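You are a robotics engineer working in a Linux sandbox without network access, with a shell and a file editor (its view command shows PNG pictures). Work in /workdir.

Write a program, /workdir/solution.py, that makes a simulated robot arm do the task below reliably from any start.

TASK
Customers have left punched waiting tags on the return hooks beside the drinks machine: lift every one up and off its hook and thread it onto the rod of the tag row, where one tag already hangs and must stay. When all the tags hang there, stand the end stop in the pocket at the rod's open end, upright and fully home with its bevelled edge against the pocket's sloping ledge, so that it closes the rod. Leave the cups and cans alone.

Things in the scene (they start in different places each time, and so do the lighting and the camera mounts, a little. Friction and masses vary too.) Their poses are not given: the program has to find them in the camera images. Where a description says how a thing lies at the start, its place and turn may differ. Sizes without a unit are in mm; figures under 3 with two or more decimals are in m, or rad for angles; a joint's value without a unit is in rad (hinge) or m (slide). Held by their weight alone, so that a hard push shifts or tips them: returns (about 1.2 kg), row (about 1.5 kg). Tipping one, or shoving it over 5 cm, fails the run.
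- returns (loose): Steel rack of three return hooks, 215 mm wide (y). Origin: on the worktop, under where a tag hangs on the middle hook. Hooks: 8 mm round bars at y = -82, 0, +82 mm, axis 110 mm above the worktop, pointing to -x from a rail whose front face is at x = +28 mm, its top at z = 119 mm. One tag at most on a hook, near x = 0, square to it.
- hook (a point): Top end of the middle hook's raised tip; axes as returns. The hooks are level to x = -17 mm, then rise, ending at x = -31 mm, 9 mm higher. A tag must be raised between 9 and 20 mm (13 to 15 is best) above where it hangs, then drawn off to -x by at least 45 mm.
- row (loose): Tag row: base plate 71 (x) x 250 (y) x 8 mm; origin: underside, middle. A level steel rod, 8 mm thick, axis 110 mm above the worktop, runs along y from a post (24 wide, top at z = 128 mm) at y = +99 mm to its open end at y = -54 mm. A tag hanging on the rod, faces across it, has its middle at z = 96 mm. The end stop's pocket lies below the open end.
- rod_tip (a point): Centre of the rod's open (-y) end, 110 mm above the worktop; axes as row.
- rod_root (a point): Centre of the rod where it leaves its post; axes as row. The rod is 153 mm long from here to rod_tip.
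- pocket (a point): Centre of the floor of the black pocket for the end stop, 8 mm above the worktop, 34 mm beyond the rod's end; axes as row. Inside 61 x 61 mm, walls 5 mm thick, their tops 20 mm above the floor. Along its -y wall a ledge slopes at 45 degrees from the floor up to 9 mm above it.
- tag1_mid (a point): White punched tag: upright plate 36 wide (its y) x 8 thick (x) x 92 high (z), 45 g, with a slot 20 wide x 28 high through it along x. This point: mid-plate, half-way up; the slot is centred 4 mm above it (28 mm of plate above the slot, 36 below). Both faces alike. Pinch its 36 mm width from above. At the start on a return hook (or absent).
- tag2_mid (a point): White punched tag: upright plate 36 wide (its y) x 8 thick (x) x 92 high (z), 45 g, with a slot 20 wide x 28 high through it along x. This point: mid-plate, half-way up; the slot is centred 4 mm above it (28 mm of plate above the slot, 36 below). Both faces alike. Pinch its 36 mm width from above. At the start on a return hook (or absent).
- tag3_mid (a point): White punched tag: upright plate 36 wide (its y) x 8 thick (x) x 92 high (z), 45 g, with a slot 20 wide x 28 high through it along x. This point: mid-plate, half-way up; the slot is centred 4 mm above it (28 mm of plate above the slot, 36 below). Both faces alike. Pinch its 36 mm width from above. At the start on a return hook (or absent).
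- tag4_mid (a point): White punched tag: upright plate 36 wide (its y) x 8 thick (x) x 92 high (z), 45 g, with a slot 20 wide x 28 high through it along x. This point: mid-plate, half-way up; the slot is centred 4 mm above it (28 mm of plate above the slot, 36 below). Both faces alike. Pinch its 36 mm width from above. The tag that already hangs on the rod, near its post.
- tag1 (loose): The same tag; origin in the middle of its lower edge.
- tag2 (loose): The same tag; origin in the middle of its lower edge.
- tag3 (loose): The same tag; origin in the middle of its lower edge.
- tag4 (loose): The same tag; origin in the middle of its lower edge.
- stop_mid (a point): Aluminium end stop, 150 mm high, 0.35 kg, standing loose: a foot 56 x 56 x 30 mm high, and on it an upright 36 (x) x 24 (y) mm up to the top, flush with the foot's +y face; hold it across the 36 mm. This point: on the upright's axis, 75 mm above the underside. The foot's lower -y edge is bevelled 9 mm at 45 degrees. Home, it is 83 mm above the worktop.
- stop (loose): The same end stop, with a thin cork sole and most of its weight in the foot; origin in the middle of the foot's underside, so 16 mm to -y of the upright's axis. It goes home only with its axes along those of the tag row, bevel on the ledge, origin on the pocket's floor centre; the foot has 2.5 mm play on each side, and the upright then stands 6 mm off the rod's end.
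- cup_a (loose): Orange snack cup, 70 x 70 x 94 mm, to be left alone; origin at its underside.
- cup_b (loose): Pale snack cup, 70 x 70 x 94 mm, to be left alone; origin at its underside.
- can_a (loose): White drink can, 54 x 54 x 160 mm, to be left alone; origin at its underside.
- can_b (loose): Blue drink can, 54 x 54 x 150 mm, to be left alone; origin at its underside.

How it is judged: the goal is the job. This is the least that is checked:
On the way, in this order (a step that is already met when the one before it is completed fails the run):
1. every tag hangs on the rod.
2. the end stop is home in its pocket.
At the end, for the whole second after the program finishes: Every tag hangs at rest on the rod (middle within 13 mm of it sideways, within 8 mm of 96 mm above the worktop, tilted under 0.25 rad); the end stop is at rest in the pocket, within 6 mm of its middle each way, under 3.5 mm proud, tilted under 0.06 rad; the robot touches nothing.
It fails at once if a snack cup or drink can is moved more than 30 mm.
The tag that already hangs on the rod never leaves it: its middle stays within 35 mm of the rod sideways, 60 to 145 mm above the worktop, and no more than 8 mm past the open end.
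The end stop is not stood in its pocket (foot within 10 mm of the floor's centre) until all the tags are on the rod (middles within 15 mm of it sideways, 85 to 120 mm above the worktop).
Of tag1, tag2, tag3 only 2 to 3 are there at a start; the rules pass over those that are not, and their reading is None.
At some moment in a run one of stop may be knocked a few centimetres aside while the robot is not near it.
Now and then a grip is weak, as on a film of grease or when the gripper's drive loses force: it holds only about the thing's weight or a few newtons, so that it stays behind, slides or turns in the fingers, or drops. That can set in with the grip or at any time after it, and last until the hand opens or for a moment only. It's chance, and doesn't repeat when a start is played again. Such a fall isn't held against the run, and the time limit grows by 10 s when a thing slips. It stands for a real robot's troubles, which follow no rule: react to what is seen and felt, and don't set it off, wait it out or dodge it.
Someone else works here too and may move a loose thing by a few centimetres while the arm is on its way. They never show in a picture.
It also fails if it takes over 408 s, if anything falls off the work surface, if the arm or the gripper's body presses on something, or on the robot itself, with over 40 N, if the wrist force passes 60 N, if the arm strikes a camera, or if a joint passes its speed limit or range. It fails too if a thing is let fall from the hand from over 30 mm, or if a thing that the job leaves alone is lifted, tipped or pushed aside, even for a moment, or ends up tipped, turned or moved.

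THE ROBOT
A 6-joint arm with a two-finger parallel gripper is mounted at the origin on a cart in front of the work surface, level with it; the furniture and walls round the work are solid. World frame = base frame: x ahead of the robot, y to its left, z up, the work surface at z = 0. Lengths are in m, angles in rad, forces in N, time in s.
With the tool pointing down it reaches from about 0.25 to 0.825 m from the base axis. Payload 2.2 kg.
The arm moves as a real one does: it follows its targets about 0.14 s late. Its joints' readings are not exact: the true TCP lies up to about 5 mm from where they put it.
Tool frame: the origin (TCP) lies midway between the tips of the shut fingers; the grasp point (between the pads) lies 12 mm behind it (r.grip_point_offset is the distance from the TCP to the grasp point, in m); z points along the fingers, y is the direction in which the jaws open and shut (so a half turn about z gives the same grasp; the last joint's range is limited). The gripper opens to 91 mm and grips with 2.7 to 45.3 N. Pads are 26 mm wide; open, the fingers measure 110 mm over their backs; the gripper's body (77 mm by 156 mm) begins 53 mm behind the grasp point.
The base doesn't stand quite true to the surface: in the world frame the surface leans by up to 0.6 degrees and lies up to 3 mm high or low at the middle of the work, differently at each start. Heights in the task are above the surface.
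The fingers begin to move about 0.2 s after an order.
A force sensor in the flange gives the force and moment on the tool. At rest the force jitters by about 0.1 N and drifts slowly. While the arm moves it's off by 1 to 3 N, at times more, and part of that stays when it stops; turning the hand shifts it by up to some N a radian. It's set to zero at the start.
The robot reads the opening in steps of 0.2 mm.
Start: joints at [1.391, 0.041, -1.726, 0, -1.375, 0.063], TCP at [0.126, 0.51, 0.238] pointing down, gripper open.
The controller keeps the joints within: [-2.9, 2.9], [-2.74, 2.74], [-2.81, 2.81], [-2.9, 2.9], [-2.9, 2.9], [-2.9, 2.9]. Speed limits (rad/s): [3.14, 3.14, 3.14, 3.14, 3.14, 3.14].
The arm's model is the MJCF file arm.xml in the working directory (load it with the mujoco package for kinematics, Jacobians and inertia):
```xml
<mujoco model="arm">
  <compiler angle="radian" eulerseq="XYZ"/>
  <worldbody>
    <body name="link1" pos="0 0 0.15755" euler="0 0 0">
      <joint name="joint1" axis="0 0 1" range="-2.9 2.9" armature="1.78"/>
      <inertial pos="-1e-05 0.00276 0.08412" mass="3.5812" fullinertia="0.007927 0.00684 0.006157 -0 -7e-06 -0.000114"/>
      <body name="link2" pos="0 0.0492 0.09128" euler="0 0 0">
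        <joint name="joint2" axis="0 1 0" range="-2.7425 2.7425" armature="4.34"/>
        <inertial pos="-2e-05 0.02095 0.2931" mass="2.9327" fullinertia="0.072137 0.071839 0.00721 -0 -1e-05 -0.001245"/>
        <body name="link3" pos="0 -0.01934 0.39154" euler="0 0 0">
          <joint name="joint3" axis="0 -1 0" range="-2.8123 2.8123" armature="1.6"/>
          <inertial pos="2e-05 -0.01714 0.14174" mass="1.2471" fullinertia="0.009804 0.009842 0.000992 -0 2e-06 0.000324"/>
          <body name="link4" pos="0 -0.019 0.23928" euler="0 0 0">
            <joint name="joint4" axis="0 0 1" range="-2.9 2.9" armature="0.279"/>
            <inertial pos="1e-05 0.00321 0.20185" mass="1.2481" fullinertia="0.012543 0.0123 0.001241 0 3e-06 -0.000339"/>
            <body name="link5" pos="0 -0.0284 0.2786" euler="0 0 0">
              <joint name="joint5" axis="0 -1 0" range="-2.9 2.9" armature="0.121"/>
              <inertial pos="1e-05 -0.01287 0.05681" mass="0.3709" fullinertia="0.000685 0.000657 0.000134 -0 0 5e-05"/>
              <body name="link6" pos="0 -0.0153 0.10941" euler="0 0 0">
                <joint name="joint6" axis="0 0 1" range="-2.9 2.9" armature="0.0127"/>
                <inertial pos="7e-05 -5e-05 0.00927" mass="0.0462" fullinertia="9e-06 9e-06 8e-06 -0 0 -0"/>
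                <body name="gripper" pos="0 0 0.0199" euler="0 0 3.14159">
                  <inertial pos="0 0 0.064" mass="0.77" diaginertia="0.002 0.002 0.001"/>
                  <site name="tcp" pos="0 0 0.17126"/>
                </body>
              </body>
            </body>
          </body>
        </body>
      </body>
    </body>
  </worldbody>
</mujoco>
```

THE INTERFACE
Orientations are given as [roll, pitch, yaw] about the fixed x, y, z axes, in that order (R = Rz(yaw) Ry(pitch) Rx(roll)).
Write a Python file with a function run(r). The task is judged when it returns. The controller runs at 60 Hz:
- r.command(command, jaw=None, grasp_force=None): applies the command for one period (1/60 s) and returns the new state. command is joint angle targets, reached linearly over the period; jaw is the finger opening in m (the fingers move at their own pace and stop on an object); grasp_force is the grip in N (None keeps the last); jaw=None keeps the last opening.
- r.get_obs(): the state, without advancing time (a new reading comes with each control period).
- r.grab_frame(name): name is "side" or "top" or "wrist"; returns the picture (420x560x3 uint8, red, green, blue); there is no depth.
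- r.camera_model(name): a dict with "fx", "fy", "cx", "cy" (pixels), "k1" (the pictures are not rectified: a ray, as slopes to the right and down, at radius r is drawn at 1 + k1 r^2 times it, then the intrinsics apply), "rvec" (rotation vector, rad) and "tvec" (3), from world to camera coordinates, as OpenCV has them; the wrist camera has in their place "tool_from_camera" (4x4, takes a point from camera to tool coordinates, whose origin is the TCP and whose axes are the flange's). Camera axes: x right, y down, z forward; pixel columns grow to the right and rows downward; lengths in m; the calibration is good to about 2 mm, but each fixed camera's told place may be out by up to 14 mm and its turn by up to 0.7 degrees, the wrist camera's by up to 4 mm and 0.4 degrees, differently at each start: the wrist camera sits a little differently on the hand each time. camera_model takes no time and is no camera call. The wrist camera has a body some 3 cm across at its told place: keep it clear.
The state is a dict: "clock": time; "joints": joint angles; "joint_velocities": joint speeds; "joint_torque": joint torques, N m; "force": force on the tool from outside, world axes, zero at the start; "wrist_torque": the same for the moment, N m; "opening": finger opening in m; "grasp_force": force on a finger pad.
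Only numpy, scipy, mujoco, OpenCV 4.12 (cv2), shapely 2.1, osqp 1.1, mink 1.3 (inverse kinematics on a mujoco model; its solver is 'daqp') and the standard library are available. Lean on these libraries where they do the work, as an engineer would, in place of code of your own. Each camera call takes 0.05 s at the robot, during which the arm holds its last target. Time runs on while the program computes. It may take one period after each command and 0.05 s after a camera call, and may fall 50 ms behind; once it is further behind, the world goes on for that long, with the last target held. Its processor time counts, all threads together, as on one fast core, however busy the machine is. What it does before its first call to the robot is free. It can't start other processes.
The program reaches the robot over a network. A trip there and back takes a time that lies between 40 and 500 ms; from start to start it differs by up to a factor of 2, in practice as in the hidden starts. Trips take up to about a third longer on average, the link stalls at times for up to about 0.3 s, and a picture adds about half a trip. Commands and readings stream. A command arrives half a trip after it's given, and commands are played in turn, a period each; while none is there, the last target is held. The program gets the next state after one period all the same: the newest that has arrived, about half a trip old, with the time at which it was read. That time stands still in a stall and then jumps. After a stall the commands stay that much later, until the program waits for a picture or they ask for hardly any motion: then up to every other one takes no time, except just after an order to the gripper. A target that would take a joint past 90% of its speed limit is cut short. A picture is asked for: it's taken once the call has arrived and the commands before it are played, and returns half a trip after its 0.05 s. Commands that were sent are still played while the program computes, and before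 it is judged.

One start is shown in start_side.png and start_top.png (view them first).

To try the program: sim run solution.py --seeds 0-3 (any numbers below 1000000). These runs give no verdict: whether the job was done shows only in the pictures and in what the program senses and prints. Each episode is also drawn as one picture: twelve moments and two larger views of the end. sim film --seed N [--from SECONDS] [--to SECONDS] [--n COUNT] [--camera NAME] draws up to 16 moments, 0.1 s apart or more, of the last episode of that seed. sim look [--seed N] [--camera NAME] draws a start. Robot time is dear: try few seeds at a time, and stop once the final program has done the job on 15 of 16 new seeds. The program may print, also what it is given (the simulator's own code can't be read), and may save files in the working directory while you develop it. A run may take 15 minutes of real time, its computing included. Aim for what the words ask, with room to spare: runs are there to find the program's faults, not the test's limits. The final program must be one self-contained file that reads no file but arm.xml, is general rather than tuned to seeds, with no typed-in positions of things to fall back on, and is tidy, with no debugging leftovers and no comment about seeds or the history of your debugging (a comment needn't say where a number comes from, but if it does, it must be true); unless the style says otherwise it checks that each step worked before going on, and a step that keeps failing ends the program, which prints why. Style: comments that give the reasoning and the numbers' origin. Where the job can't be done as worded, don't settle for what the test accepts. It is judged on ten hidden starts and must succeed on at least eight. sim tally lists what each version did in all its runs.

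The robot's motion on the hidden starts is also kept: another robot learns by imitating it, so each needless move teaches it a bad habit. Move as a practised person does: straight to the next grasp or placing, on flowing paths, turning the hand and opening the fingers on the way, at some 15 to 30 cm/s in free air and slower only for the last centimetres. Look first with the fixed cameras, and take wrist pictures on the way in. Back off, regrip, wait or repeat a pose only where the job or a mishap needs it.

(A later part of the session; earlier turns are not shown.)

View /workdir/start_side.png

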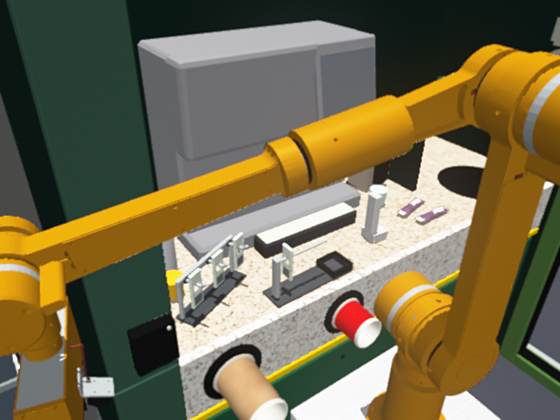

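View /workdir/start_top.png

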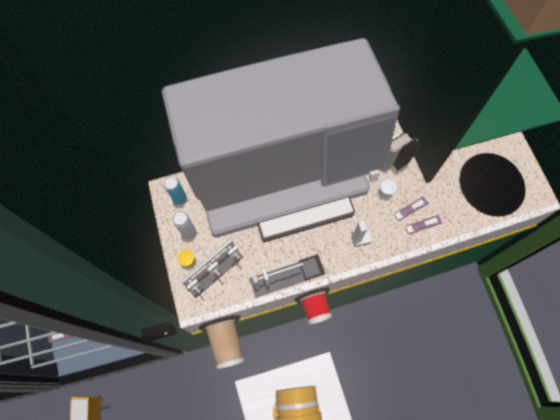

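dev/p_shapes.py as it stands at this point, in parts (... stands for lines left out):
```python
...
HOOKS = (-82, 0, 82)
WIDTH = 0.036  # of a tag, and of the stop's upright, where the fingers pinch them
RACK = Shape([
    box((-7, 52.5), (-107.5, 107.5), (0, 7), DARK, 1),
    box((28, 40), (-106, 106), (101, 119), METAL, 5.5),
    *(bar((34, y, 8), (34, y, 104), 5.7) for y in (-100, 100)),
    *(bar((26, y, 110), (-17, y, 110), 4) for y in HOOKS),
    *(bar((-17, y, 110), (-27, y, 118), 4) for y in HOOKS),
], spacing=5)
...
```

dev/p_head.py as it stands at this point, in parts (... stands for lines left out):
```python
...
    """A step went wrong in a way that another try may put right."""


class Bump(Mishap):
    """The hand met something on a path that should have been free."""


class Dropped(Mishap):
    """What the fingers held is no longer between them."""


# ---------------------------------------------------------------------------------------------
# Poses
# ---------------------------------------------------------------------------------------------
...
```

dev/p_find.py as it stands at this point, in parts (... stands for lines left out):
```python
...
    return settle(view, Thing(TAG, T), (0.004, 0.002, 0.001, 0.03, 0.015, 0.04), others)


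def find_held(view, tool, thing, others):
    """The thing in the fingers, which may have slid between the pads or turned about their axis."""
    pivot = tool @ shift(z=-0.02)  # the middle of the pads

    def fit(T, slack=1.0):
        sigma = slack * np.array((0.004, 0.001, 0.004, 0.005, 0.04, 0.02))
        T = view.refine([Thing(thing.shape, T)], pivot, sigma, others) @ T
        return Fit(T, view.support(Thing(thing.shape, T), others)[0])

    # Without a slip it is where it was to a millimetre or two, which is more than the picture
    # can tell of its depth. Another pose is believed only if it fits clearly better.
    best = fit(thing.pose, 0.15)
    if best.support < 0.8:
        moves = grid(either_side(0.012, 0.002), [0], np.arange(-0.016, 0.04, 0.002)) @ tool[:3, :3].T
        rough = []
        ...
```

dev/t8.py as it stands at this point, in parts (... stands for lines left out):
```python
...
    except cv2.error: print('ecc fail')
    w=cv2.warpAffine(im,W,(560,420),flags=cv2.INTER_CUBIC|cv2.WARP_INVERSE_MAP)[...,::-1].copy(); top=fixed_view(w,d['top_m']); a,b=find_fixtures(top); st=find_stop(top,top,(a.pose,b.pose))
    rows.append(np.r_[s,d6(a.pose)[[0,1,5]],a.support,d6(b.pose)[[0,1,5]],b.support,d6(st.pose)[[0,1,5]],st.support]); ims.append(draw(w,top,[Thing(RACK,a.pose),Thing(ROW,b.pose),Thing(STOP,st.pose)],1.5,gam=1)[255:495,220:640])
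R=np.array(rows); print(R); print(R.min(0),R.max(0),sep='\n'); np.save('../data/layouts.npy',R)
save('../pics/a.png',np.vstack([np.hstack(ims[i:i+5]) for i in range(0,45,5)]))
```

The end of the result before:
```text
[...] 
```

View /workdir/pics/a.png

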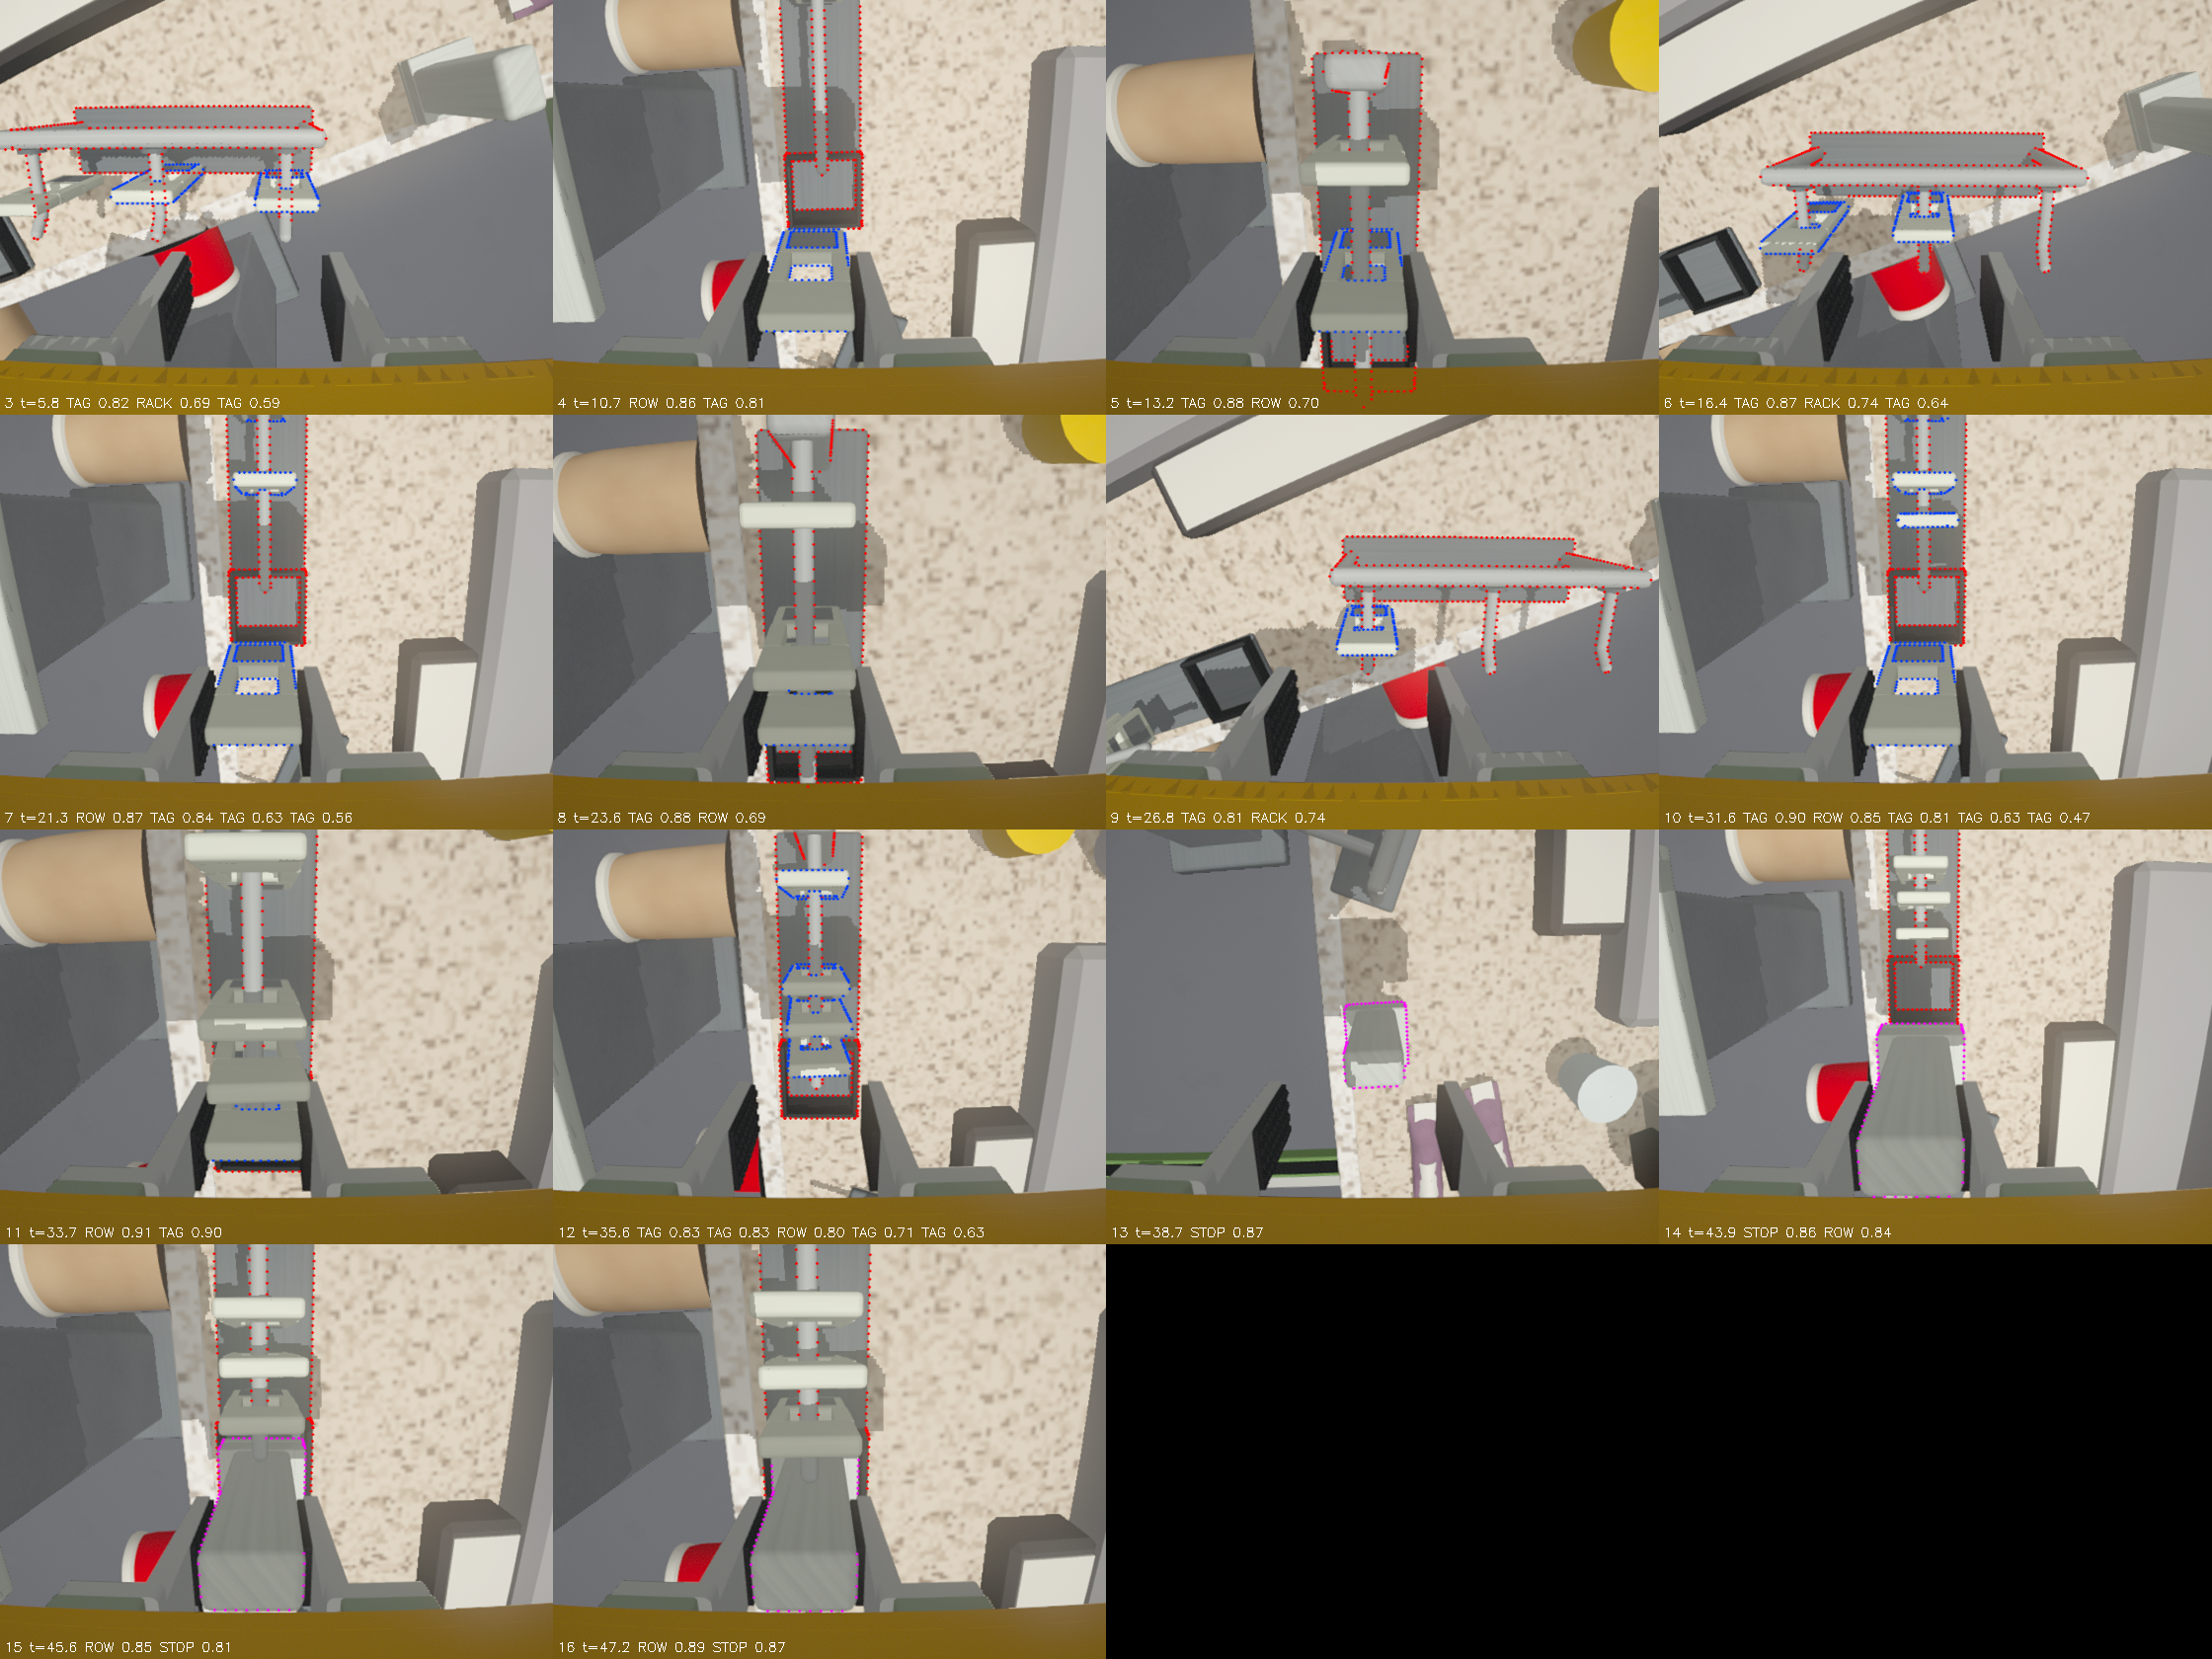

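```bash
cd /workdir/dev; cat > t20.py <<'E'
from rv import *
def rack(rail,plate=((-8,52),(-107.5,107.5),(0,6)),r=5.8,tip=(-27.3,115.3)):
    return Shape([box(*plate,DARK,1),rail,*(bar((34,y,8),(34,y,110),r) for y in (-100,100)),*(bar((26,y,110),(-17,y,110),4) for y in HOOKS),*(bar((-17,y,110),(tip[0],y,tip[1]),4) for y in HOOKS)],5)
C={'old':S.RACK,'round':rack(bar((34,-100,113),(34,100,113),5.8),tip=(-27,118)),'round119':rack(bar((34,-100,113),(34,100,113),5.8),tip=(-27.3,119)),'round115':rack(bar((34,-100,113),(34,100,113),5.8)),
'cal':rack(box((28,39.2),(-106,106),(110.3,119),METAL,4.3),tip=(-27.3,119)),'r5':rack(bar((33.5,-100.5,113.5),(33.5,100.5,113.5),5.5),tip=(-27.3,119))}
res={k:[] for k in C}; dz={k:[] for k in C}
for s in (0,1,102,110,146):
  try: log,pics,fits=load(s)
  except Exception as e: print(s,e); continue
  seen=set()
  for f in fits:
    if f[2]=='RACK' and pics[f[0]][0]=='wrist' and f[5][0]>.5 and f[0] not in seen:
        seen.add(f[0]); p=pics[f[0]]; v=View(p[1],p[2],f[1],350); o=[Thing(getattr(S,a),b) for a,b in f[4]]
        for k,sh in C.items():
            fit=settle(v,Thing(sh,f[3]),STANDING,o); res[k].append(fit.support); dz[k].append((inv(f[3])@fit.pose)[:3,3]*1000)
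for k in C: print(k,np.round(res[k],2),np.mean(res[k]).round(3),np.mean(dz[k],0).round(2))
E
python3 t20.py
```

```text
old [0.72 0.8  0.8  0.7  0.73 0.74 0.74 0.75 0.71 0.76 0.79 0.52 0.69] 0.728 [-0.    0.01  0.09]
round [0.65 0.79 0.76 0.74 0.73 0.75 0.73 0.75 0.77 0.77 0.8  0.5  0.66] 0.724 [ 0.51 -0.    0.04]
round119 [0.64 0.78 0.76 0.74 0.73 0.75 0.73 0.75 0.77 0.77 0.8  0.5  0.65] 0.721 [ 0.5   0.02 -0.16]
round115 [0.64 0.78 0.75 0.74 0.72 0.74 0.73 0.74 0.77 0.76 0.79 0.5  0.65] 0.715 [ 0.53 -0.02  0.23]
cal [0.66 0.81 0.78 0.76 0.74 0.75 0.75 0.77 0.76 0.78 0.82 0.48 0.64] 0.731 [ 0.45  0.06 -0.37]
r5 [0.66 0.81 0.77 0.75 0.76 0.76 0.75 0.78 0.76 0.79 0.82 0.49 0.65] 0.735 [ 0.47  0.06 -0.3 ]
```

```bash
cd /workdir/dev; cp -r /workdir/dev /workdir/data/dev_v8; python3 - <<'E'
from sub import sub
sub('p_shapes.py','''    box((-7, 52.5), (-107.5, 107.5), (0, 7), DARK, 1),
    box((28, 40), (-106, 106), (101, 119), METAL, 5.5),
    *(bar((34, y, 8), (34, y, 104), 5.7) for y in (-100, 100)),
''','''    box((-8, 52), (-107.5, 107.5), (0, 6), DARK, 1),
    bar((33.5, -100.5, 113.5), (33.5, 100.5, 113.5), 5.5),
    *(bar((33.5, y, 8), (33.5, y, 110), 5.8) for y in (-100.5, 100.5)),
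''')
sub('p_arm.py','''        def add_link(name, end, radius, **contact):
            spec.body(name).add_geom(type=mujoco.mjtGeom.mjGEOM_CAPSULE, fromto=[0, 0, 0, *end],
                                     size=[radius, 0, 0], margin=ROOMY, **contact)
''','''        def add_link(name, start, end, radius, **contact):
            spec.body(name).add_geom(type=mujoco.mjtGeom.mjGEOM_CYLINDER, fromto=[*start, *end],
                                     size=[radius, 0, 0], margin=ROOMY, **contact)
''','''        add_link("link4", spec.body("link5").pos, 0.05, **moving)
        add_link("link5", (0, -0.02, 0), 0.05, **moving)
        add_link("link1", (0, 0, 0.09), 0.09, **standing)
        add_link("link2", (0, 0.02, 0.25), 0.06, **standing)
''','''        # Forearm and wrist housing as measured in side pictures; shoulder and upper arm generously.
        add_link("link4", (0, 0, 0), (0, 0, 0.31), 0.035, **moving)
        add_link("link5", (0, -0.03, 0), (0, 0.097, 0), 0.031, **moving)
        add_link("link1", (0, 0, -0.15), (0, 0, 0.17), 0.09, **standing)
        add_link("link2", (0, 0.02, 0), (0, 0.02, 0.3), 0.06, **standing)
''')
s=open('p_arm.py').read()
s=s[:s.index('class Arm:')]+'''class Arm:
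    def __init__(self, r, kinematics):
        self.r, self.kinematics = r, kinematics
        self.state = r.get_obs()
        self.target = np.array(self.state["joints"])
        self.jaw = self.state["opening"]
        self.held = None  # the thing in the fingers, its pose in tool axes
        self.lost = None  # a thing that fell out of them, its pose in the world at that moment
        self.trail = []  # the targets of the latest move
        self.heading = np.zeros(6)  # which way each joint last turned, -1 to 1
        self.integrated = np.zeros(6)  # how much of that the servo's integrator has taken up

    @property
    def tool(self):
        """Where the tool was last sent."""
        return self.kinematics.forward(self.target)

    def step(self, q, jaw=None, force=None):
        """Send one target, with a fading nudge for each joint that has reversed."""
        self.heading = np.clip(self.heading + (q - self.target) / 2e-4, -1, 1)
        self.integrated += (self.heading - self.integrated) / (INTEGRAL_TIME * RATE)
        nudge = FRICTION * (self.heading - self.integrated)
        self.state = self.r.command(q + nudge, jaw=jaw, grasp_force=force)
        self.target = q
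        if jaw is not None:
            self.jaw = jaw or WIDTH

    def move(self, *vias, jaw=None, grip=None, guard=None):
        """Follow a path. The fingers go to jaw on the way, and shut with grip N as it ends.

        If the force changes by guard N the hand goes back the way it came and Mishap is raised.
        """
        targets = [self.target]
        for T in blended_path(self.tool, vias):
            targets.append(self.kinematics.inverse(T, targets[-1]))
            if targets[-1] is None:
                raise NoRoom("a path leaves the arm's reach")
        haste = np.abs(np.diff(targets, axis=0)).max() * RATE / 2.5  # 80% of the speed limit
        count = int(len(targets) * max(1, haste))
        targets = resample(targets, np.linspace(0, len(targets) - 1, count))[1:]

        rest, forces, clock = np.array(self.state["force"]), deque(maxlen=7), self.state["clock"]
        jaw_at = 0 if grip else min(20, len(targets) - 1)  # after a release: once clear of the thing
        self.trail = [self.target]
        for i, q in enumerate(targets):
            # The fingers start 0.2 s after an order, so the order goes out before the path ends.
            if grip and i == max(0, len(targets) - 8):
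                self.step(q, 0.0, grip)
            else:
                self.step(q, jaw if i == jaw_at else None)
            self.trail.append(q)
            if self.state["clock"] > clock:
                clock = self.state["clock"]
                forces.append(self.state["force"] - rest)
            # A median, because a stall of the link jerks the arm and rings the sensor briefly.
            if guard and len(forces) == 7 and np.linalg.norm(np.median(forces, axis=0)) > guard:
                self.retrace(jaw)
                raise Mishap("the hand met something in its way")
            self.check_held(targets[i:])

    def retrace(self, jaw=None):
        """Go back to where the latest move began, reaching its pace within a quarter second."""
        pace = np.minimum(np.arange(1, len(self.trail) + 8) / 15, 1)
        for q in resample(self.trail[::-1], np.cumsum(pace)):
            self.step(q, jaw)
        self.check_held()

    def check_held(self, ahead=()):
        """Raise Mishap if the fingers have shut on air, after slowing down along the path ahead."""
        if self.held and self.state["opening"] < WIDTH - 0.01:
            tool = self.kinematics.forward(self.state["joints"])
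            self.lost, self.held = Thing(self.held.shape, tool @ self.held.pose), None
            if len(ahead):
                for q in resample(ahead, np.cumsum(np.linspace(1, 0, 15))):
                    self.step(q)
            raise Mishap("the fingers lost what they held")

    def close_while_moving(self, goal, force):
        """Shut the fingers lightly to the usual width in step with a short move, then grip."""
        start, opening = self.tool, self.jaw
        for share in np.linspace(0, 1, round(0.7 * RATE)):
            self.step(self.kinematics.inverse(between(start, goal, share), self.target),
                      opening + share * (WIDTH - opening), LIGHTEST_GRIP)
        self.wait(0.15)
        self.step(self.target, 0.0, force)

    def wait(self, seconds, until=lambda state: False):
        for _ in range(round(seconds * RATE)):
            if until(self.state):
                return True
            self.step(self.target)
        return False

    def has_gripped(self):
        """Wait for the closing fingers and say whether they lie flat on the 36 mm of a thing.

        A flat grip reads 35.8 to 36.0 mm; a tag wedged askew between the pads reads 38.
        """
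        self.wait(2, lambda s: s["opening"] < WIDTH - 0.004
                  or (s["opening"] < WIDTH + 0.0007 and s["grasp_force"] > 0.1))
        return -0.002 < self.state["opening"] - WIDTH < 0.0007

    def release(self, jaw):
        self.held = None
        opening = self.state["opening"]
        self.step(self.target, jaw)
        if not self.wait(3, lambda s: s["opening"] > min(opening + 0.001, jaw - 0.002)):
            raise Failure("the fingers do not open")

    def picture(self):
        """A wrist picture with the tool's pose, once the arm has caught up with its target."""
        self.wait(0.25)  # the arm lags like two stages of 0.07 s: this leaves about half a mm
        self.integrated = self.heading.copy()  # a nudge must not stand while the target is held
        self.step(self.target)
        picture = self.r.grab_frame("wrist")
        self.state = self.r.get_obs()
        self.check_held()
        return picture, self.kinematics.forward(self.state["joints"])


def resample(targets, positions):
    index = np.arange(len(targets))
    return np.column_stack([np.interp(positions, index, column) for column in np.transpose(targets)])
'''
s=s.replace("INTEGRAL_TIME = 0.23\n","INTEGRAL_TIME = 0.23\nLIGHTEST_GRIP = 2.7  # N: too little to drag the 1.2 kg rack\n")
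open('p_arm.py','w').write(s)
sub('p_head.py','''

class Bump(Mishap):
    """The hand met something on a path that should have been free."""


class Dropped(Mishap):
    """What the fingers held is no longer between them."""
''','')
sub('p_find.py','def find_held(view, tool, thing, others):','def find_held(view, tool, thing, others, close_up):',
'''    def fit(T, slack=1.0):''','''    def fit(T, slack=1.0):''',
'''    # Without a slip it is where it was to a millimetre or two, which is more than the picture
    # can tell of its depth. Another pose is believed only if it fits clearly better.
    best = fit(thing.pose, 0.15)
''','''    # A close-up hides much of it, and without a slip the look before is the better measure.
    # Another pose is believed only if it fits clearly better.
    best = fit(thing.pose, 0.15 if close_up else 0.7)
''')
E
cat > p_job.py <<'E'
# ---------------------------------------------------------------------------------------------
# The job
# ---------------------------------------------------------------------------------------------

TAG_JAW, STOP_JAW, WIDEST_JAW = 0.058, 0.066, 0.09  # 11 and 15 mm to spare on each side
TAG_FORCE, STOP_FORCE = 15, 25  # N: ample for 45 g and 350 g, and they slip before the wrist's 60 N
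GUARD = 7  # N: twice the force sensor's error on the move
TRAVEL_Z = 0.19  # fingertips 3 cm over the highest thing, the stop in its pocket
CARRY_Z = 0.158  # underside of what is carried: 16 mm over the tops of the hanging tags
POCKET = shift(0, -0.088, 0.008)  # in the row's frame: 34 mm beyond the rod's end at y = -54 mm
ENTRY_Y = -0.078  # a tag comes down here, its face 20 mm short of the rod's end
# Tags go 23 mm apart, so the fingers miss the one before. The first leaves the camera, 92 mm
# ahead of the fingers, over the row's own plate and so off the wall; the last is 22 mm from the end.
FIRST_Y, PITCH_Y, LAST_Y = 0.018, 0.023, -0.032
SLOT_MIDDLE = 0.014  # below the top of the slot
ASKEW = 0.17  # a tag tilted more than this is straightened; 0.25 no longer counts as hanging
TRIES = 4

# A way of taking hold of something: the pose to look from, the vias down to the thing, the
# fingers' opening, the thing's pose in tool axes once gripped, and, if the hand is to move while
# the fingers close, where to.
Grasp = namedtuple("Grasp", "hover approach jaw held closed_at", defaults=(None,))


def backed(tool, by):
    """The tool drawn back along its fingers."""
    return tool @ shift(z=-by)


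def lowest(thing):
    """Height of the lowest corner of a thing."""
    shape, T = thing
    frames = T @ shape.frames
    return (frames[:, 2, 3] - (np.abs(frames[:, 2, :3]) * shape.halves).sum(1)).min()


def least_first(*choices):
    """Every combination of some angles, those that turn the hand least first."""
    return sorted(product(*choices), key=lambda angles: np.abs(angles).sum())


def pinch(bar_frame, tag, roll, lean):
    """A grasp of a hanging tag, the hand rolled about the bar and leaning back along it.

    If the tag does not hang in line with the hand, one pad meets a top corner and turns it.
    """
    x, y = (inv(bar_frame) @ tag)[:2, 3]
    # A rolled hand holds the top 18 mm only, which keeps its body further from the wall.
    depth = 0.008 if abs(roll) < 0.25 else -0.01  # of the fingertips, below the top of the slot
    grip = about_y(-lean) @ shift(z=-depth) @ DOWN
    turned = hanging(bar_frame @ shift(x), roll)
    corners = apply(inv(turned) @ tag, [(0, -WIDTH / 2, 0.028), (0, WIDTH / 2, 0.028)])
    proud = np.abs(corners[:, 1]).max() - WIDTH / 2
    if proud < 0.003:
        tool = bar_frame @ shift(x, y, BAR_RADIUS) @ about_x(roll) @ grip
        start, closed_at = tool, None
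    else:
        # The corner rises as it is pushed in. It would wedge rather than slide up the pad, so the
        # hand starts low and rises with it: 0.75 mm per mm is the corner's arc half-way through.
        tool = closed_at = turned @ grip
        start = backed(tool, -0.75 * proud)
    return Grasp(backed(tool, depth + 0.08), [Via(backed(tool, depth + 0.042), BRISK, 0.3), Via(start, GENTLE)],
                 np.clip(WIDTH + 2 * (proud + 0.005), TAG_JAW, WIDEST_JAW), inv(grip), closed_at)


def show(T):
    return np.array2string(np.r_[T[:3, 3], cv2.Rodrigues(T[:3, :3])[0].ravel()] * 1000, precision=1, suppress_small=True)


class Job:
    def __init__(self, r):
        self.kinematics = Kinematics()
        self.arm = Arm(r, self.kinematics)
        top, side = (fixed_view(r.grab_frame(name), r.camera_model(name)) for name in ("top", "side"))
        self.wrist = r.camera_model("wrist")
        self.mount = calibrate_wrist(r.grab_frame("wrist"), self.wrist, self.arm.state["opening"])

        rack, row = find_fixtures(top)
        stop = find_stop(top, side, (rack.pose, row.pose))
        for name, fit in (("rack", rack), ("row", row), ("end stop", stop)):
            if fit.support < 0.35:
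                raise Failure(f"the top camera does not show the {name}")
        self.rack, self.row, self.stop = rack.pose, row.pose, stop.pose
        self.top_error = None  # how far the top camera misplaces things, once that is known

        # At most one hook is empty. The least convincing one waits for the wrist camera's word.
        moves = grid(either_side(0.009, 0.003), either_side(0.003, 0.003), [0])
        scores = {hook: top.scan(Thing(TAG, hanging(self.hook_frame(hook))), moves, 1,
                                 [Thing(RACK, self.rack)]).max() for hook in HOOKS}
        self.waiting = {hook: hanging(inv(self.rack) @ self.hook_frame(hook))
                        for hook in sorted(scores, key=scores.get)[1:]}  # in the rack's frame
        # In the row's frame. The tag near the post is placed properly by the first look.
        self.hung = [hanging(inv(self.row) @ self.rod_frame(0.072))]

        # The vias that lead out of where the hand now is: at first, round the wall's corner.
        corner = pose((FRONT_X - 0.11, WALL_Y - 0.11, TRAVEL_Z + 0.03), (0, 0, 0.4)) @ DOWN
        self.way_out = [Via(corner, FAST, 1.2)]

    def log(self, *a):
        print("%.1f" % self.arm.state["clock"], *a)

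    # --- Where things are -------------------------------------------------------------------

    def hook_frame(self, hook):
        return self.rack @ shift(0, hook * MM, BAR_Z)

    def rod_frame(self, y):
        """On the rod's axis, x towards the post."""
        return self.row @ shift(0, y, BAR_Z) @ about_z(np.pi / 2)

    def rack_things(self, without=None):
        return [Thing(RACK, self.rack), *(Thing(TAG, self.rack @ T)
                                          for hook, T in self.waiting.items() if hook != without)]

    def row_things(self, without=None):
        return [Thing(ROW, self.row), *(Thing(TAG, self.row @ T)
                                        for i, T in enumerate(self.hung) if i != without)]

    # --- Looking ----------------------------------------------------------------------------

    def look(self, near=()):
        """A wrist view and what the hand hides in it. Also measures how the held thing sits.

        near names the things right beside the held one, which make the view a close-up.
        """
        arm = self.arm
        picture, tool = arm.picture()
        view = View(picture, self.wrist, tool @ self.mount, last_row=350)  # the body fills the rest
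        hand = fingers(tool, arm.state["opening"])
        if arm.held:
            held = Thing(arm.held.shape, tool @ arm.held.pose)
            fit = find_held(view, tool, held, [*hand, *near], close_up=bool(near))
            self.log("  held", show(inv(arm.held.pose) @ inv(tool) @ fit.pose), round(fit.support, 2), round(arm.state["grasp_force"], 1), round(arm.state["opening"], 4), np.round(arm.state["force"], 1))
            if fit.support > 0.4:
                arm.held = Thing(arm.held.shape, inv(tool) @ fit.pose)
            hand.append(Thing(arm.held.shape, tool @ arm.held.pose))
        return view, hand

    def sight(self, view, name, thing, others, close_up=False):
        """The pose of the rack or the row, which somebody may have moved by some centimetres.

        A close-up follows a look of a moment before and shows less, so it only adjusts that one.
        """
        near = settle(view, thing, JUST_SEEN if close_up else STANDING, others)
        if near.support > (0.5 if close_up else 0.7):
            self.log(name, show(near.pose), round(near.support, 2))
            return near.pose
        rough = Thing(thing.shape, level(thing.pose))
        fit = max(near, find_standing(view, rough, others, 0.08, 0.4, 0.08), key=lambda f: f.support)
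        self.log(name, "searched", show(fit.pose), round(fit.support, 2), round(near.support, 2))
        if fit.support < 0.4:
            raise Mishap(f"the wrist camera does not show the {name}")
        return fit.pose

    def see_rack(self, view, hand):
        """Update the rack's pose and which of the hooks in view hold a tag."""
        before = self.rack
        self.rack = self.sight(view, "rack", Thing(RACK, before), hand + self.rack_things()[1:])
        if self.top_error is None:
            self.top_error = pose(self.rack[:3, 3] - before[:3, 3])
            self.row, self.stop = self.top_error @ self.row, self.top_error @ self.stop
        others = [*hand, Thing(RACK, self.rack)]
        for hook in HOOKS:
            frame = self.hook_frame(hook)
            x, _, z = apply(view.from_world, frame[:3, 3])
            if abs(x) < 0.55 * z:  # well inside the picture, whose edge is at a slope of 0.75
                fit = find_hanging(view, frame, others, 0.02)
                self.log("  hook", hook, show(inv(hanging(frame)) @ fit.pose), round(fit.support, 2))
                self.waiting.pop(hook, None)
                if fit.support > 0.42:  # empty hooks gave up to 0.28, tags 0.59 and more
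                    self.waiting[hook] = inv(self.rack) @ fit.pose

    def see_row(self, view, hand, close_up=False):
        self.row = self.sight(view, "row", Thing(ROW, self.row), hand + self.row_things()[1:], close_up)

    def see_hung(self, view, hand):
        """Update the hanging tags that are in view; returns how well each shows."""
        supports = []
        for i, T in enumerate(self.hung):
            fit = find_hanging(view, self.rod_frame(T[1, 3]), hand + self.row_things(without=i), 0.01)
            self.log("  hung", i, show(inv(hanging(self.rod_frame(0))) @ fit.pose), round(fit.support, 2))
            if fit.support > 0.5:
                self.hung[i] = inv(self.row) @ fit.pose
            supports.append(fit.support)
        return supports

    # --- Getting about ----------------------------------------------------------------------

    def gap(self, poses, opening=WIDTH, things=()):
        return self.kinematics.clearance(poses, opening, things)

    def grasp_gap(self, grasp, things):
        return self.gap([grasp.hover, *(via.pose for via in grasp.approach)], grasp.jaw, things)

    def travel(self, goal, jaw=None):
        """Leave by the way out and go to the goal in one sweep, bowed if the room asks for it."""
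        arm, way_out = self.arm, self.way_out
        start = way_out[-1].pose if way_out else arm.tool

        def bowed(by, shares):
            middle = [between(start, goal, share) for share in shares]
            # Back from the machine, and on the left also from the wall.
            return [*way_out, *(Via(shift(-by * (T[1, 3] < 0.1), -by * (T[1, 3] > 0.1)) @ T, FAST, 0.7)
                                for T in middle), Via(goal)]

        def gap(vias):
            return self.kinematics.clearance(blended_path(arm.tool, vias, 12), jaw or arm.jaw, (), arm.target)

        # Where room is scarcest the hand draws back before it starts to turn.
        bows = [(0, ()), *product((0.025, 0.05, 0.09), ((0.2, 0.8), (0, 0.8), (0, 1)))]
        vias = roomiest((bowed(*bow) for bow in bows), gap, "travel")
        if len(vias) > len(way_out) + 1:
            self.log("bowed")
        self.way_out = []
        arm.move(*vias, jaw=jaw)

    def rise(self, by):
        """Set the way out for an open hand: back along the fingers, then up to travelling height."""
        clear = backed(self.arm.tool, by)
        self.way_out = [Via(clear, BRISK, 0.3), Via(at_height(clear, max(TRAVEL_Z, clear[2, 3])), BRISK, 0.4)]

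    def take_hold(self, grasp, shape, force):
        """Go down to a grasp and close on the thing."""
        arm = self.arm
        if grasp.closed_at is None:
            arm.move(*grasp.approach, jaw=grasp.jaw, grip=force, guard=GUARD)
        else:
            arm.move(*grasp.approach, jaw=grasp.jaw, guard=GUARD)
            arm.close_while_moving(grasp.closed_at, force)
        if not arm.has_gripped():
            opening = arm.state["opening"]
            arm.release(grasp.jaw)
            self.way_out = [Via(grasp.approach[0].pose, GENTLE, 0.3)]
            raise Mishap(f"the fingers stopped {opening / MM:.1f} mm apart")
        arm.held = Thing(shape, grasp.held)

    # --- Tags -------------------------------------------------------------------------------

    def plan_unhooking(self, hook):
        """The grasp of the tag on a hook, and the vias that take it off.

        The hand comes from straight above where it can. Next to the wall its 156 mm body has no
        room, so it is rolled about the hook; under the machine's panel it leans back.
        """
        frame, tag = self.hook_frame(hook), self.rack @ self.waiting[hook]
        x, things = (inv(frame) @ tag)[0, 3], self.rack_things(without=hook)
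        rolls = np.arange(9) / 10
        roll, lean = roomiest(least_first(rolls, (0, 0.15, 0.3, -0.15)),
                              lambda angles: self.grasp_gap(pinch(frame, tag, *angles), things), "reach a tag")
        grasp = pinch(frame, tag, roll, lean)
        grip = inv(grasp.held)

        def away(end_roll):
            # The slot is centred half-way up the hook's 9 mm rise: a lift of 14.5 mm. Drawing it
            # off may bring the hand nearer the wall, so it may have to roll further.
            lifted, drawn = (frame @ shift(along, 0, 0.0045) @ about_x(turn) @ shift(z=SLOT_MIDDLE)
                             for along, turn in ((x, roll), (min(x, 0) - 0.048, end_roll)))
            up = shift(0, -0.08 * end_roll, CARRY_Z - lowest(Thing(TAG, drawn))) @ drawn
            return [Via(lifted @ grip, SLOW, 0.25), Via(drawn @ grip, GENTLE, 0.25), Via(up @ grip, BRISK, 0.45)]

        return grasp, roomiest(map(away, rolls[rolls >= roll]),
                               lambda vias: self.gap([via.pose for via in vias], WIDTH, things), "unhook a tag")

    def unhook(self, hook):
        """Take hold of the tag on a hook, if the look from above bears out that it is there."""
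        grasp, _ = self.plan_unhooking(hook)
        self.travel(grasp.hover, grasp.jaw)
        self.see_rack(*self.look())
        if hook in self.waiting:
            grasp, away = self.plan_unhooking(hook)
            self.log("grasp", show(grasp.approach[-1].pose @ DOWN), grasp.jaw)
            self.take_hold(grasp, TAG, TAG_FORCE)
            del self.waiting[hook]
            self.way_out = away

    def plan_threading(self, y):
        """The pose to look from, the vias from there along the rod to y, and the tag's slant.

        To clear the machine's panel the hand rolls about the rod while it is over the open end.
        To clear the wall it leans towards the open end, and the tag with it: that is the slant.
        """
        grip = inv(self.arm.held.pose)
        things = [*self.row_things(), Thing(RACK, self.rack), Thing(STOP, self.stop)]

        def option(roll, slant):
            entry, end = (self.rod_frame(along) @ about_x(turn) @ about_y(slant) @ shift(z=SLOT_MIDDLE)
                          for along, turn in ((ENTRY_Y, roll), (y, 0)))
            over = shift(-0.1 * abs(roll), 0, CARRY_Z - lowest(Thing(TAG, entry))) @ entry
            return over @ grip, [Via(entry @ grip, BRISK, 0.35), Via(end @ grip, GENTLE, 0.3)], slant

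        def gap(plan):
            over, (entry, end), slant = plan
            return self.gap([over, between(over, entry.pose, 0.6), entry.pose, end.pose,
                             self.letting_go(y, slant)], WIDTH, things)

        angles = least_first((0, -0.1, -0.2, -0.3), (0, -0.05, -0.1, -0.2, 0.15, 0.3))
        return roomiest((option(*a) for a in angles), gap, "thread a tag")

    def letting_go(self, y, slant):
        """The tool's pose for hanging the held tag: 1.5 mm high, the doubt in the height."""
        return shift(z=0.0015) @ hanging(self.rod_frame(y)) @ about_y(slant) @ inv(self.arm.held.pose)

    def thread(self):
        """Carry the held tag to the rod, slide it on and hang it."""
        arm = self.arm
        y = np.clip(min(T[1, 3] for T in self.hung) - PITCH_Y, LAST_Y, FIRST_Y)
        self.travel(self.plan_threading(y)[0])
        view, hand = self.look()
        self.see_row(view, hand)
        self.see_hung(view, hand)
        _, vias, slant = self.plan_threading(y)
        arm.move(*vias, Via(self.letting_go(y, slant), SLOW), guard=GUARD)

        view, hand = self.look(self.row_things())
        self.see_row(view, hand, close_up=True)
        rod = inv(hand[-1].pose) @ self.rod_frame(y)
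        self.log("  rod in tag", show(rod), "slant", slant)
        aside, down = (rod[:3, 3] - rod[:3, 0] * rod[0, 3] / rod[0, 0])[1:]
        if not (abs(aside) < 0.009 and -0.027 < down < 0.002):  # the slot is 20 x 28 mm
            arm.retrace()
            raise Mishap("the rod is not through the tag's slot")
        # A tag let go 2 mm off centre can swing, slide into a corner of its slot and stay askew.
        aside, high = (inv(self.rod_frame(y)) @ arm.tool @ arm.held.pose)[1:3, 3] - (0, BAR_RADIUS)
        self.log("  error", aside * 1000, high * 1000)
        if abs(aside) > 0.001 or high > 0.004:
            arm.move(Via(self.letting_go(y, slant), SLOW))
            arm.wait(0.15)
        self.hung.append(hanging(inv(self.row) @ self.rod_frame(y)))
        self.let_hang()

    def let_hang(self):
        self.arm.release(WIDTH + 0.01)  # a narrow gap, so that the fingers check any swing
        self.rise(0.045)

    def move_tag(self):
        if self.arm.lost:
            self.recover_tag()
        if self.waiting and not self.arm.held:
            self.unhook(min(self.waiting))  # right to left: a rolled hand needs its right side free
        if self.arm.held:
            self.thread()

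    def recover_tag(self):
        self.log("LOST", show(self.arm.lost.pose))
        self.rise(0.045)
        self.arm.move(*self.way_out)
        self.look()
        raise Failure("tag lost")

    def check_row(self):
        """Look at the tags on the way up from the last one, and straighten any that is askew."""
        arm = self.arm
        if self.way_out:
            arm.move(*self.way_out)
            self.way_out = []
        view, hand = self.look()
        self.see_row(view, hand)
        if min(self.see_hung(view, hand)[1:]) < 0.35:
            raise Mishap("a tag does not show on the rod")
        for i, T in enumerate(self.hung):
            if T[2, 2] < np.cos(ASKEW):
                options = (pinch(self.rod_frame(T[1, 3]), self.row @ T, 0, lean) for lean in (0, 0.1, 0.2))
                grasp = roomiest(options, lambda g: self.grasp_gap(g, self.row_things(without=i)),
                                 "straighten a tag")
                self.travel(grasp.hover, grasp.jaw)
                self.take_hold(grasp, TAG, TAG_FORCE)
                self.hung[i] = hanging(inv(self.row) @ self.rod_frame(T[1, 3]))
                self.let_hang()
                raise Mishap("a tag hung askew")

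    # --- The end stop -----------------------------------------------------------------------

    def plan_stop(self):
        """A grasp of the stop that also suits the pocket, and the via that lifts it."""
        home = self.row @ POCKET
        things = [*self.rack_things(), *self.row_things()]

        def option(tip, lean, side):
            # The fingertips come 45 mm down the upright, whose axis is 16 mm off the foot's.
            grip = shift(0, 0.016, 0.12) @ about_z(side * np.pi / 2) @ about_y(lean) @ shift(z=-0.015) @ DOWN
            # Only if nothing else has room: the closing fingers tip it onto an edge of its foot.
            edge = shift(x=0.028 * np.sign(tip))
            tool = self.stop @ edge @ about_y(tip) @ inv(edge) @ grip
            grasp = Grasp(backed(tool, 0.095), [Via(backed(tool, 0.06), BRISK, 0.3), Via(tool, GENTLE)],
                          WIDEST_JAW if tip else STOP_JAW, inv(grip))
            return grasp, Via(shift(z=CARRY_Z - 0.015 - self.stop[2, 3]) @ tool, BRISK, 0.5)

        def effort(angles):
            tip, lean, side = angles
            grasp, _ = option(0, 0, side)
            here, there, end = (to_coordinates(T)[3] for T in (self.arm.tool, grasp.hover, home @ inv(grasp.held)))
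            hidden = side > 0 and lean > 0  # the tags would hide the foot from the camera
            return abs(there - here) + abs(end - there) + 10 * abs(lean) + 80 * abs(tip) + 20 * hidden

        def gap(plan):
            grasp, up = plan
            placed = home @ inv(grasp.held)
            return min(self.grasp_gap(grasp, things),
                       self.gap([up.pose, shift(z=0.03) @ placed, placed], STOP_JAW, things))

        angles = sorted(product((0, 0.12, -0.12), (0, 0.2, -0.2, 0.4, -0.4), (1, -1)), key=effort)
        return roomiest((option(*a) for a in angles), gap, "pick up the end stop")

    def take_stop(self):
        grasp, _ = self.plan_stop()
        self.travel(grasp.hover, grasp.jaw)
        view, hand = self.look()
        rough = Thing(STOP, level(self.stop))
        fit = find_standing(view, rough, hand, 0.07, 0.45, 0.15)
        if fit.support < 0.65:
            fit = find_standing(view, rough, hand, 0.1, np.pi, 0.15)
        self.log("stop", show(self.stop), show(fit.pose), round(fit.support, 2))
        if fit.support < 0.5:
            raise Mishap("the wrist camera does not show the end stop")
        self.stop = fit.pose
        grasp, up = self.plan_stop()
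        self.log("grasp", show(grasp.approach[-1].pose @ DOWN))
        self.take_hold(grasp, STOP, STOP_FORCE)
        self.way_out = [up]

    def seat_stop(self):
        """Carry the held stop to the pocket, line it up just over the rim and lower it home."""
        arm = self.arm

        def over_pocket(x=0.0, y=0.0, z=0.0):
            return self.row @ POCKET @ shift(x, y, z) @ inv(arm.held.pose)

        # From the open end's side the stop itself would hide the row, so the look is from beside it.
        inward = np.sign(FRONT_X + 0.1 - self.row[0, 3])
        from_post = inv(arm.held.pose)[1, 0] > 0
        offsets = (0, -0.02, -0.04, -0.06) if from_post else (0.055 * inward, -0.055, -0.08)
        self.travel(roomiest((over_pocket(x, -0.03, CARRY_Z - 0.023) for x in offsets),
                             lambda T: self.gap([T]), "bring the end stop to the row"))
        self.see_row(*self.look())
        # It passes the rod's end 20 mm off and stops 8 mm over the rim, which is 20 mm high.
        arm.move(Via(over_pocket(0, -0.014, 0.09), BRISK, 0.4), Via(over_pocket(0, -0.001, 0.028), GENTLE), guard=GUARD)
        view, hand = self.look(self.row_things())
        self.see_row(view, hand, close_up=True)
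        self.log("  stop in pocket", show(inv(self.row @ POCKET) @ hand[-1].pose))
        arm.move(Via(over_pocket(z=0.024), 0.03, 0.2), Via(over_pocket(z=0.001), 0.04), guard=GUARD + 2)
        view, hand = self.look(self.row_things())
        self.see_row(view, hand, close_up=True)
        self.stop = hand[-1].pose
        self.log("  stop in pocket", show(inv(self.row @ POCKET) @ hand[-1].pose))
        if not self.stop_is_home():
            arm.retrace()
            raise Mishap("the end stop did not go into its pocket")
        arm.release(STOP_JAW)
        arm.move(Via(backed(arm.tool, 0.08), BRISK))
        view, hand = self.look()
        self.see_row(view, hand)
        fit = settle(view, Thing(STOP, self.stop), (0.003, 0.003, 0.003, 0.04, 0.04, 0.04), hand + self.row_things())
        self.log("  stop at rest", show(inv(self.row @ POCKET) @ fit.pose), round(fit.support, 2))
        self.see_hung(view, hand + [Thing(STOP, fit.pose)])

    def stop_is_home(self):
        """Whether the stop's foot is down inside the pocket; on the ledge it would be 9 mm proud."""
        T = inv(self.row @ POCKET) @ self.stop
        return np.abs(T[:2, 3]).max() < 0.006 and T[2, 3] < 0.006 and angle_between(T, np.eye(4)) < 0.15

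    def place_stop(self):
        if self.arm.lost:
            self.recover_tag()
        if not self.arm.held:
            self.take_stop()
        self.seat_stop()

    # --- The whole ---------------------------------------------------------------------------

    def keep_trying(self, what, step):
        for _ in range(TRIES):
            try:
                return step()
            except Mishap as mishap:
                print(f"While trying to {what}: {mishap}")
        raise Failure(f"could not {what} in {TRIES} tries")

    def run(self):
        while self.waiting:
            self.keep_trying("move a tag to the rod", self.move_tag)
        self.keep_trying("get the tags to hang straight", self.check_row)
        self.keep_trying("stand the end stop in its pocket", self.place_stop)
        print(f"Done: {len(self.hung)} tags hang on the rod and the end stop is home.")


def run(r):
    try:
        Job(r).run()
    except Failure as why:
        print("Stopped:", why)
E
./build.sh
cat > t12.py <<'E'
from rv0 import *
import sys
# whole motion plan with perfect sensing over the surveyed layouts
R=np.load('../data/layouts.npy'); K=Kinematics()
class FR:
    def __init__(s): s.q=np.array([1.391,0.041,-1.726,0,-1.375,0.063]); s.t=0; s.o=.09; s.Q=[]
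    def get_obs(s): return dict(clock=s.t,joints=s.q,force=np.zeros(3),opening=s.o,grasp_force=5.)
    def command(s,q,jaw=None,grasp_force=None):
        s.q=q; s.t+=1/60
        if jaw is not None: s.o=jaw or .036
        s.Q.append((q,s.o)); return s.get_obs()
class J(Job):
    def __init__(j,row):
        j.kinematics=K; j.r=FR(); j.arm=Arm(j.r,K); P=lambda a:pose((a[0]/1000,a[1]/1000,0.003),(0,0,a[2]/1000))
        j.rack,j.row,j.stop=P(row[1:4]),P(row[5:8]),P(row[9:12]); j.waiting={h:hanging(inv(j.rack)@j.hook_frame(h)) for h in HOOKS}; j.hung=[hanging(inv(j.row)@j.rod_frame(.072))]
        j.way_out=[Via(pose((FRONT_X - 0.11, WALL_Y - 0.11, TRAVEL_Z + 0.03), (0, 0, 0.4)) @ DOWN, FAST, 1.2)]; j.out=[]; j.top_error=np.eye(4)
    def log(j,*a):
        if a[0]=='bowed': j.out.append('bow')
        if a[0]=='grasp':
            c=to_coordinates(j.g.approach[-1].pose) if 0 else None
        if a[0]=='  rod in tag' and a[-1]: j.out.append('slant%.2f'%a[-1])
    def take_hold(j,g,*a):
        c=to_coordinates(g.hover)
        if abs(c[4:]).max()>.01: j.out.append('%s lean %.2f'%('tag' if a[0] is TAG else 'stop',np.hypot(*c[4:])))
        Job.take_hold(j,g,*a)
    def look(j,near=()):
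        j.arm.wait(.25); return None,[Thing(j.arm.held.shape,j.arm.tool@j.arm.held.pose)] if j.arm.held else []
    def see_rack(j,*a): pass
    def see_row(j,*a,**k): pass
    def see_hung(j,*a): return [1]*4
def main():
  S.find_standing=lambda v,t,*a,**k:Fit(t.pose,1); S.settle=lambda v,t,*a,**k:Fit(t.pose,1); S.print=lambda *a:None
  for row in R:
    j=J(row); t=time.time()
    try: j.run()
    except Failure as e: j.out.append('FAIL %s'%e)
    t=time.time()-t; g=min(K.clearance([K.forward(q)],o,(),q) for q,o in j.r.Q[::4])
    print(int(row[0]),'cpu %.1f t %.0f gap %.0f'%(t,j.r.t,g*1000),' | '.join(j.out))
if __name__=='__main__': main()
E
python3 t12.py
```

```text
100 cpu 0.2 t 37 gap 8 
101 cpu 0.2 t 35 gap 8 slant-0.05
102 cpu 0.2 t 37 gap 8 tag lean 0.40
103 cpu 0.2 t 35 gap 8 
104 cpu 0.2 t 36 gap 8 tag lean 0.10 | stop lean 0.20
105 cpu 0.2 t 35 gap -188 tag lean 0.30 | bow | stop lean 0.20 | bow
106 cpu 0.2 t 37 gap 8 
107 cpu 0.2 t 35 gap -185 slant-0.05 | slant-0.05 | tag lean 0.10 | slant-0.05
108 cpu 0.2 t 33 gap 8 tag lean 0.30
109 cpu 0.2 t 37 gap 8 stop lean 0.20
110 cpu 0.2 t 30 gap 8 stop lean 0.40 | FAIL no room to travel
111 cpu 0.2 t 37 gap -77 tag lean 0.20 | bow | stop lean 0.23
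112 cpu 0.2 t 35 gap 8 tag lean 0.20
113 cpu 0.2 t 33 gap 8 
114 cpu 0.2 t 35 gap 8 
115 cpu 0.2 t 34 gap 8 
116 cpu 0.2 t 35 gap 8 tag lean 0.10
117 cpu 0.2 t 35 gap -57 stop lean 0.23
118 cpu 0.2 t 37 gap -219 
119 cpu 0.2 t 36 gap 8 tag lean 0.20
120 cpu 0.2 t 35 gap 8 tag lean 0.40
121 cpu 0.2 t 28 gap 8 stop lean 0.23 | FAIL no room to travel
122 cpu 0.2 t 37 gap 8 tag lean 0.10
123 cpu 0.2 t 35 gap 8 
124 cpu 0.2 t 35 gap 8 
125 cpu 0.2 t 36 gap 8 
126 cpu 0.2 t 36 gap 8 
127 cpu 0.2 t 35 gap 8 tag lean 0.20 | bow
128 cpu 0.2 t 35 gap 8 
129 cpu 0.2 t 35 gap 8 
130 cpu 0.2 t 36 gap 8 
131 cpu 0.2 t 35 gap 8 tag lean 0.20
132 cpu 0.2 t 38 gap 8 tag lean 0.10
133 cpu 0.2 t 36 gap 8 tag lean 0.20
134 cpu 0.2 t 36 gap 8 
135 cpu 0.2 t 38 gap 6 tag lean 0.30 | stop lean 0.40
136 cpu 0.2 t 35 gap 8 tag lean 0.10
137 cpu 0.2 t 36 gap 8 tag lean 0.20
138 cpu 0.2 t 37 gap 8 tag lean 0.10 | bow
139 cpu 0.2 t 36 gap 8 tag lean 0.40
Traceback (most recent call last):
  File "/workdir/dev/t12.py", line 39, in <module>
    if __name__=='__main__': main()
                             ~~~~^^
  File "/workdir/dev/t12.py", line 37, in main
    t=time.time()-t; g=min(K.clearance([K.forward(q)],o,(),q) for q,o in j.r.Q[::4])
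                       ~~~^^^^^^^^^^^^^^^^^^^^^^^^^^^^^^^^^^^^^^^^^^^^^^^^^^^^^^^^^^
ValueError: min() iterable argument is empty
```

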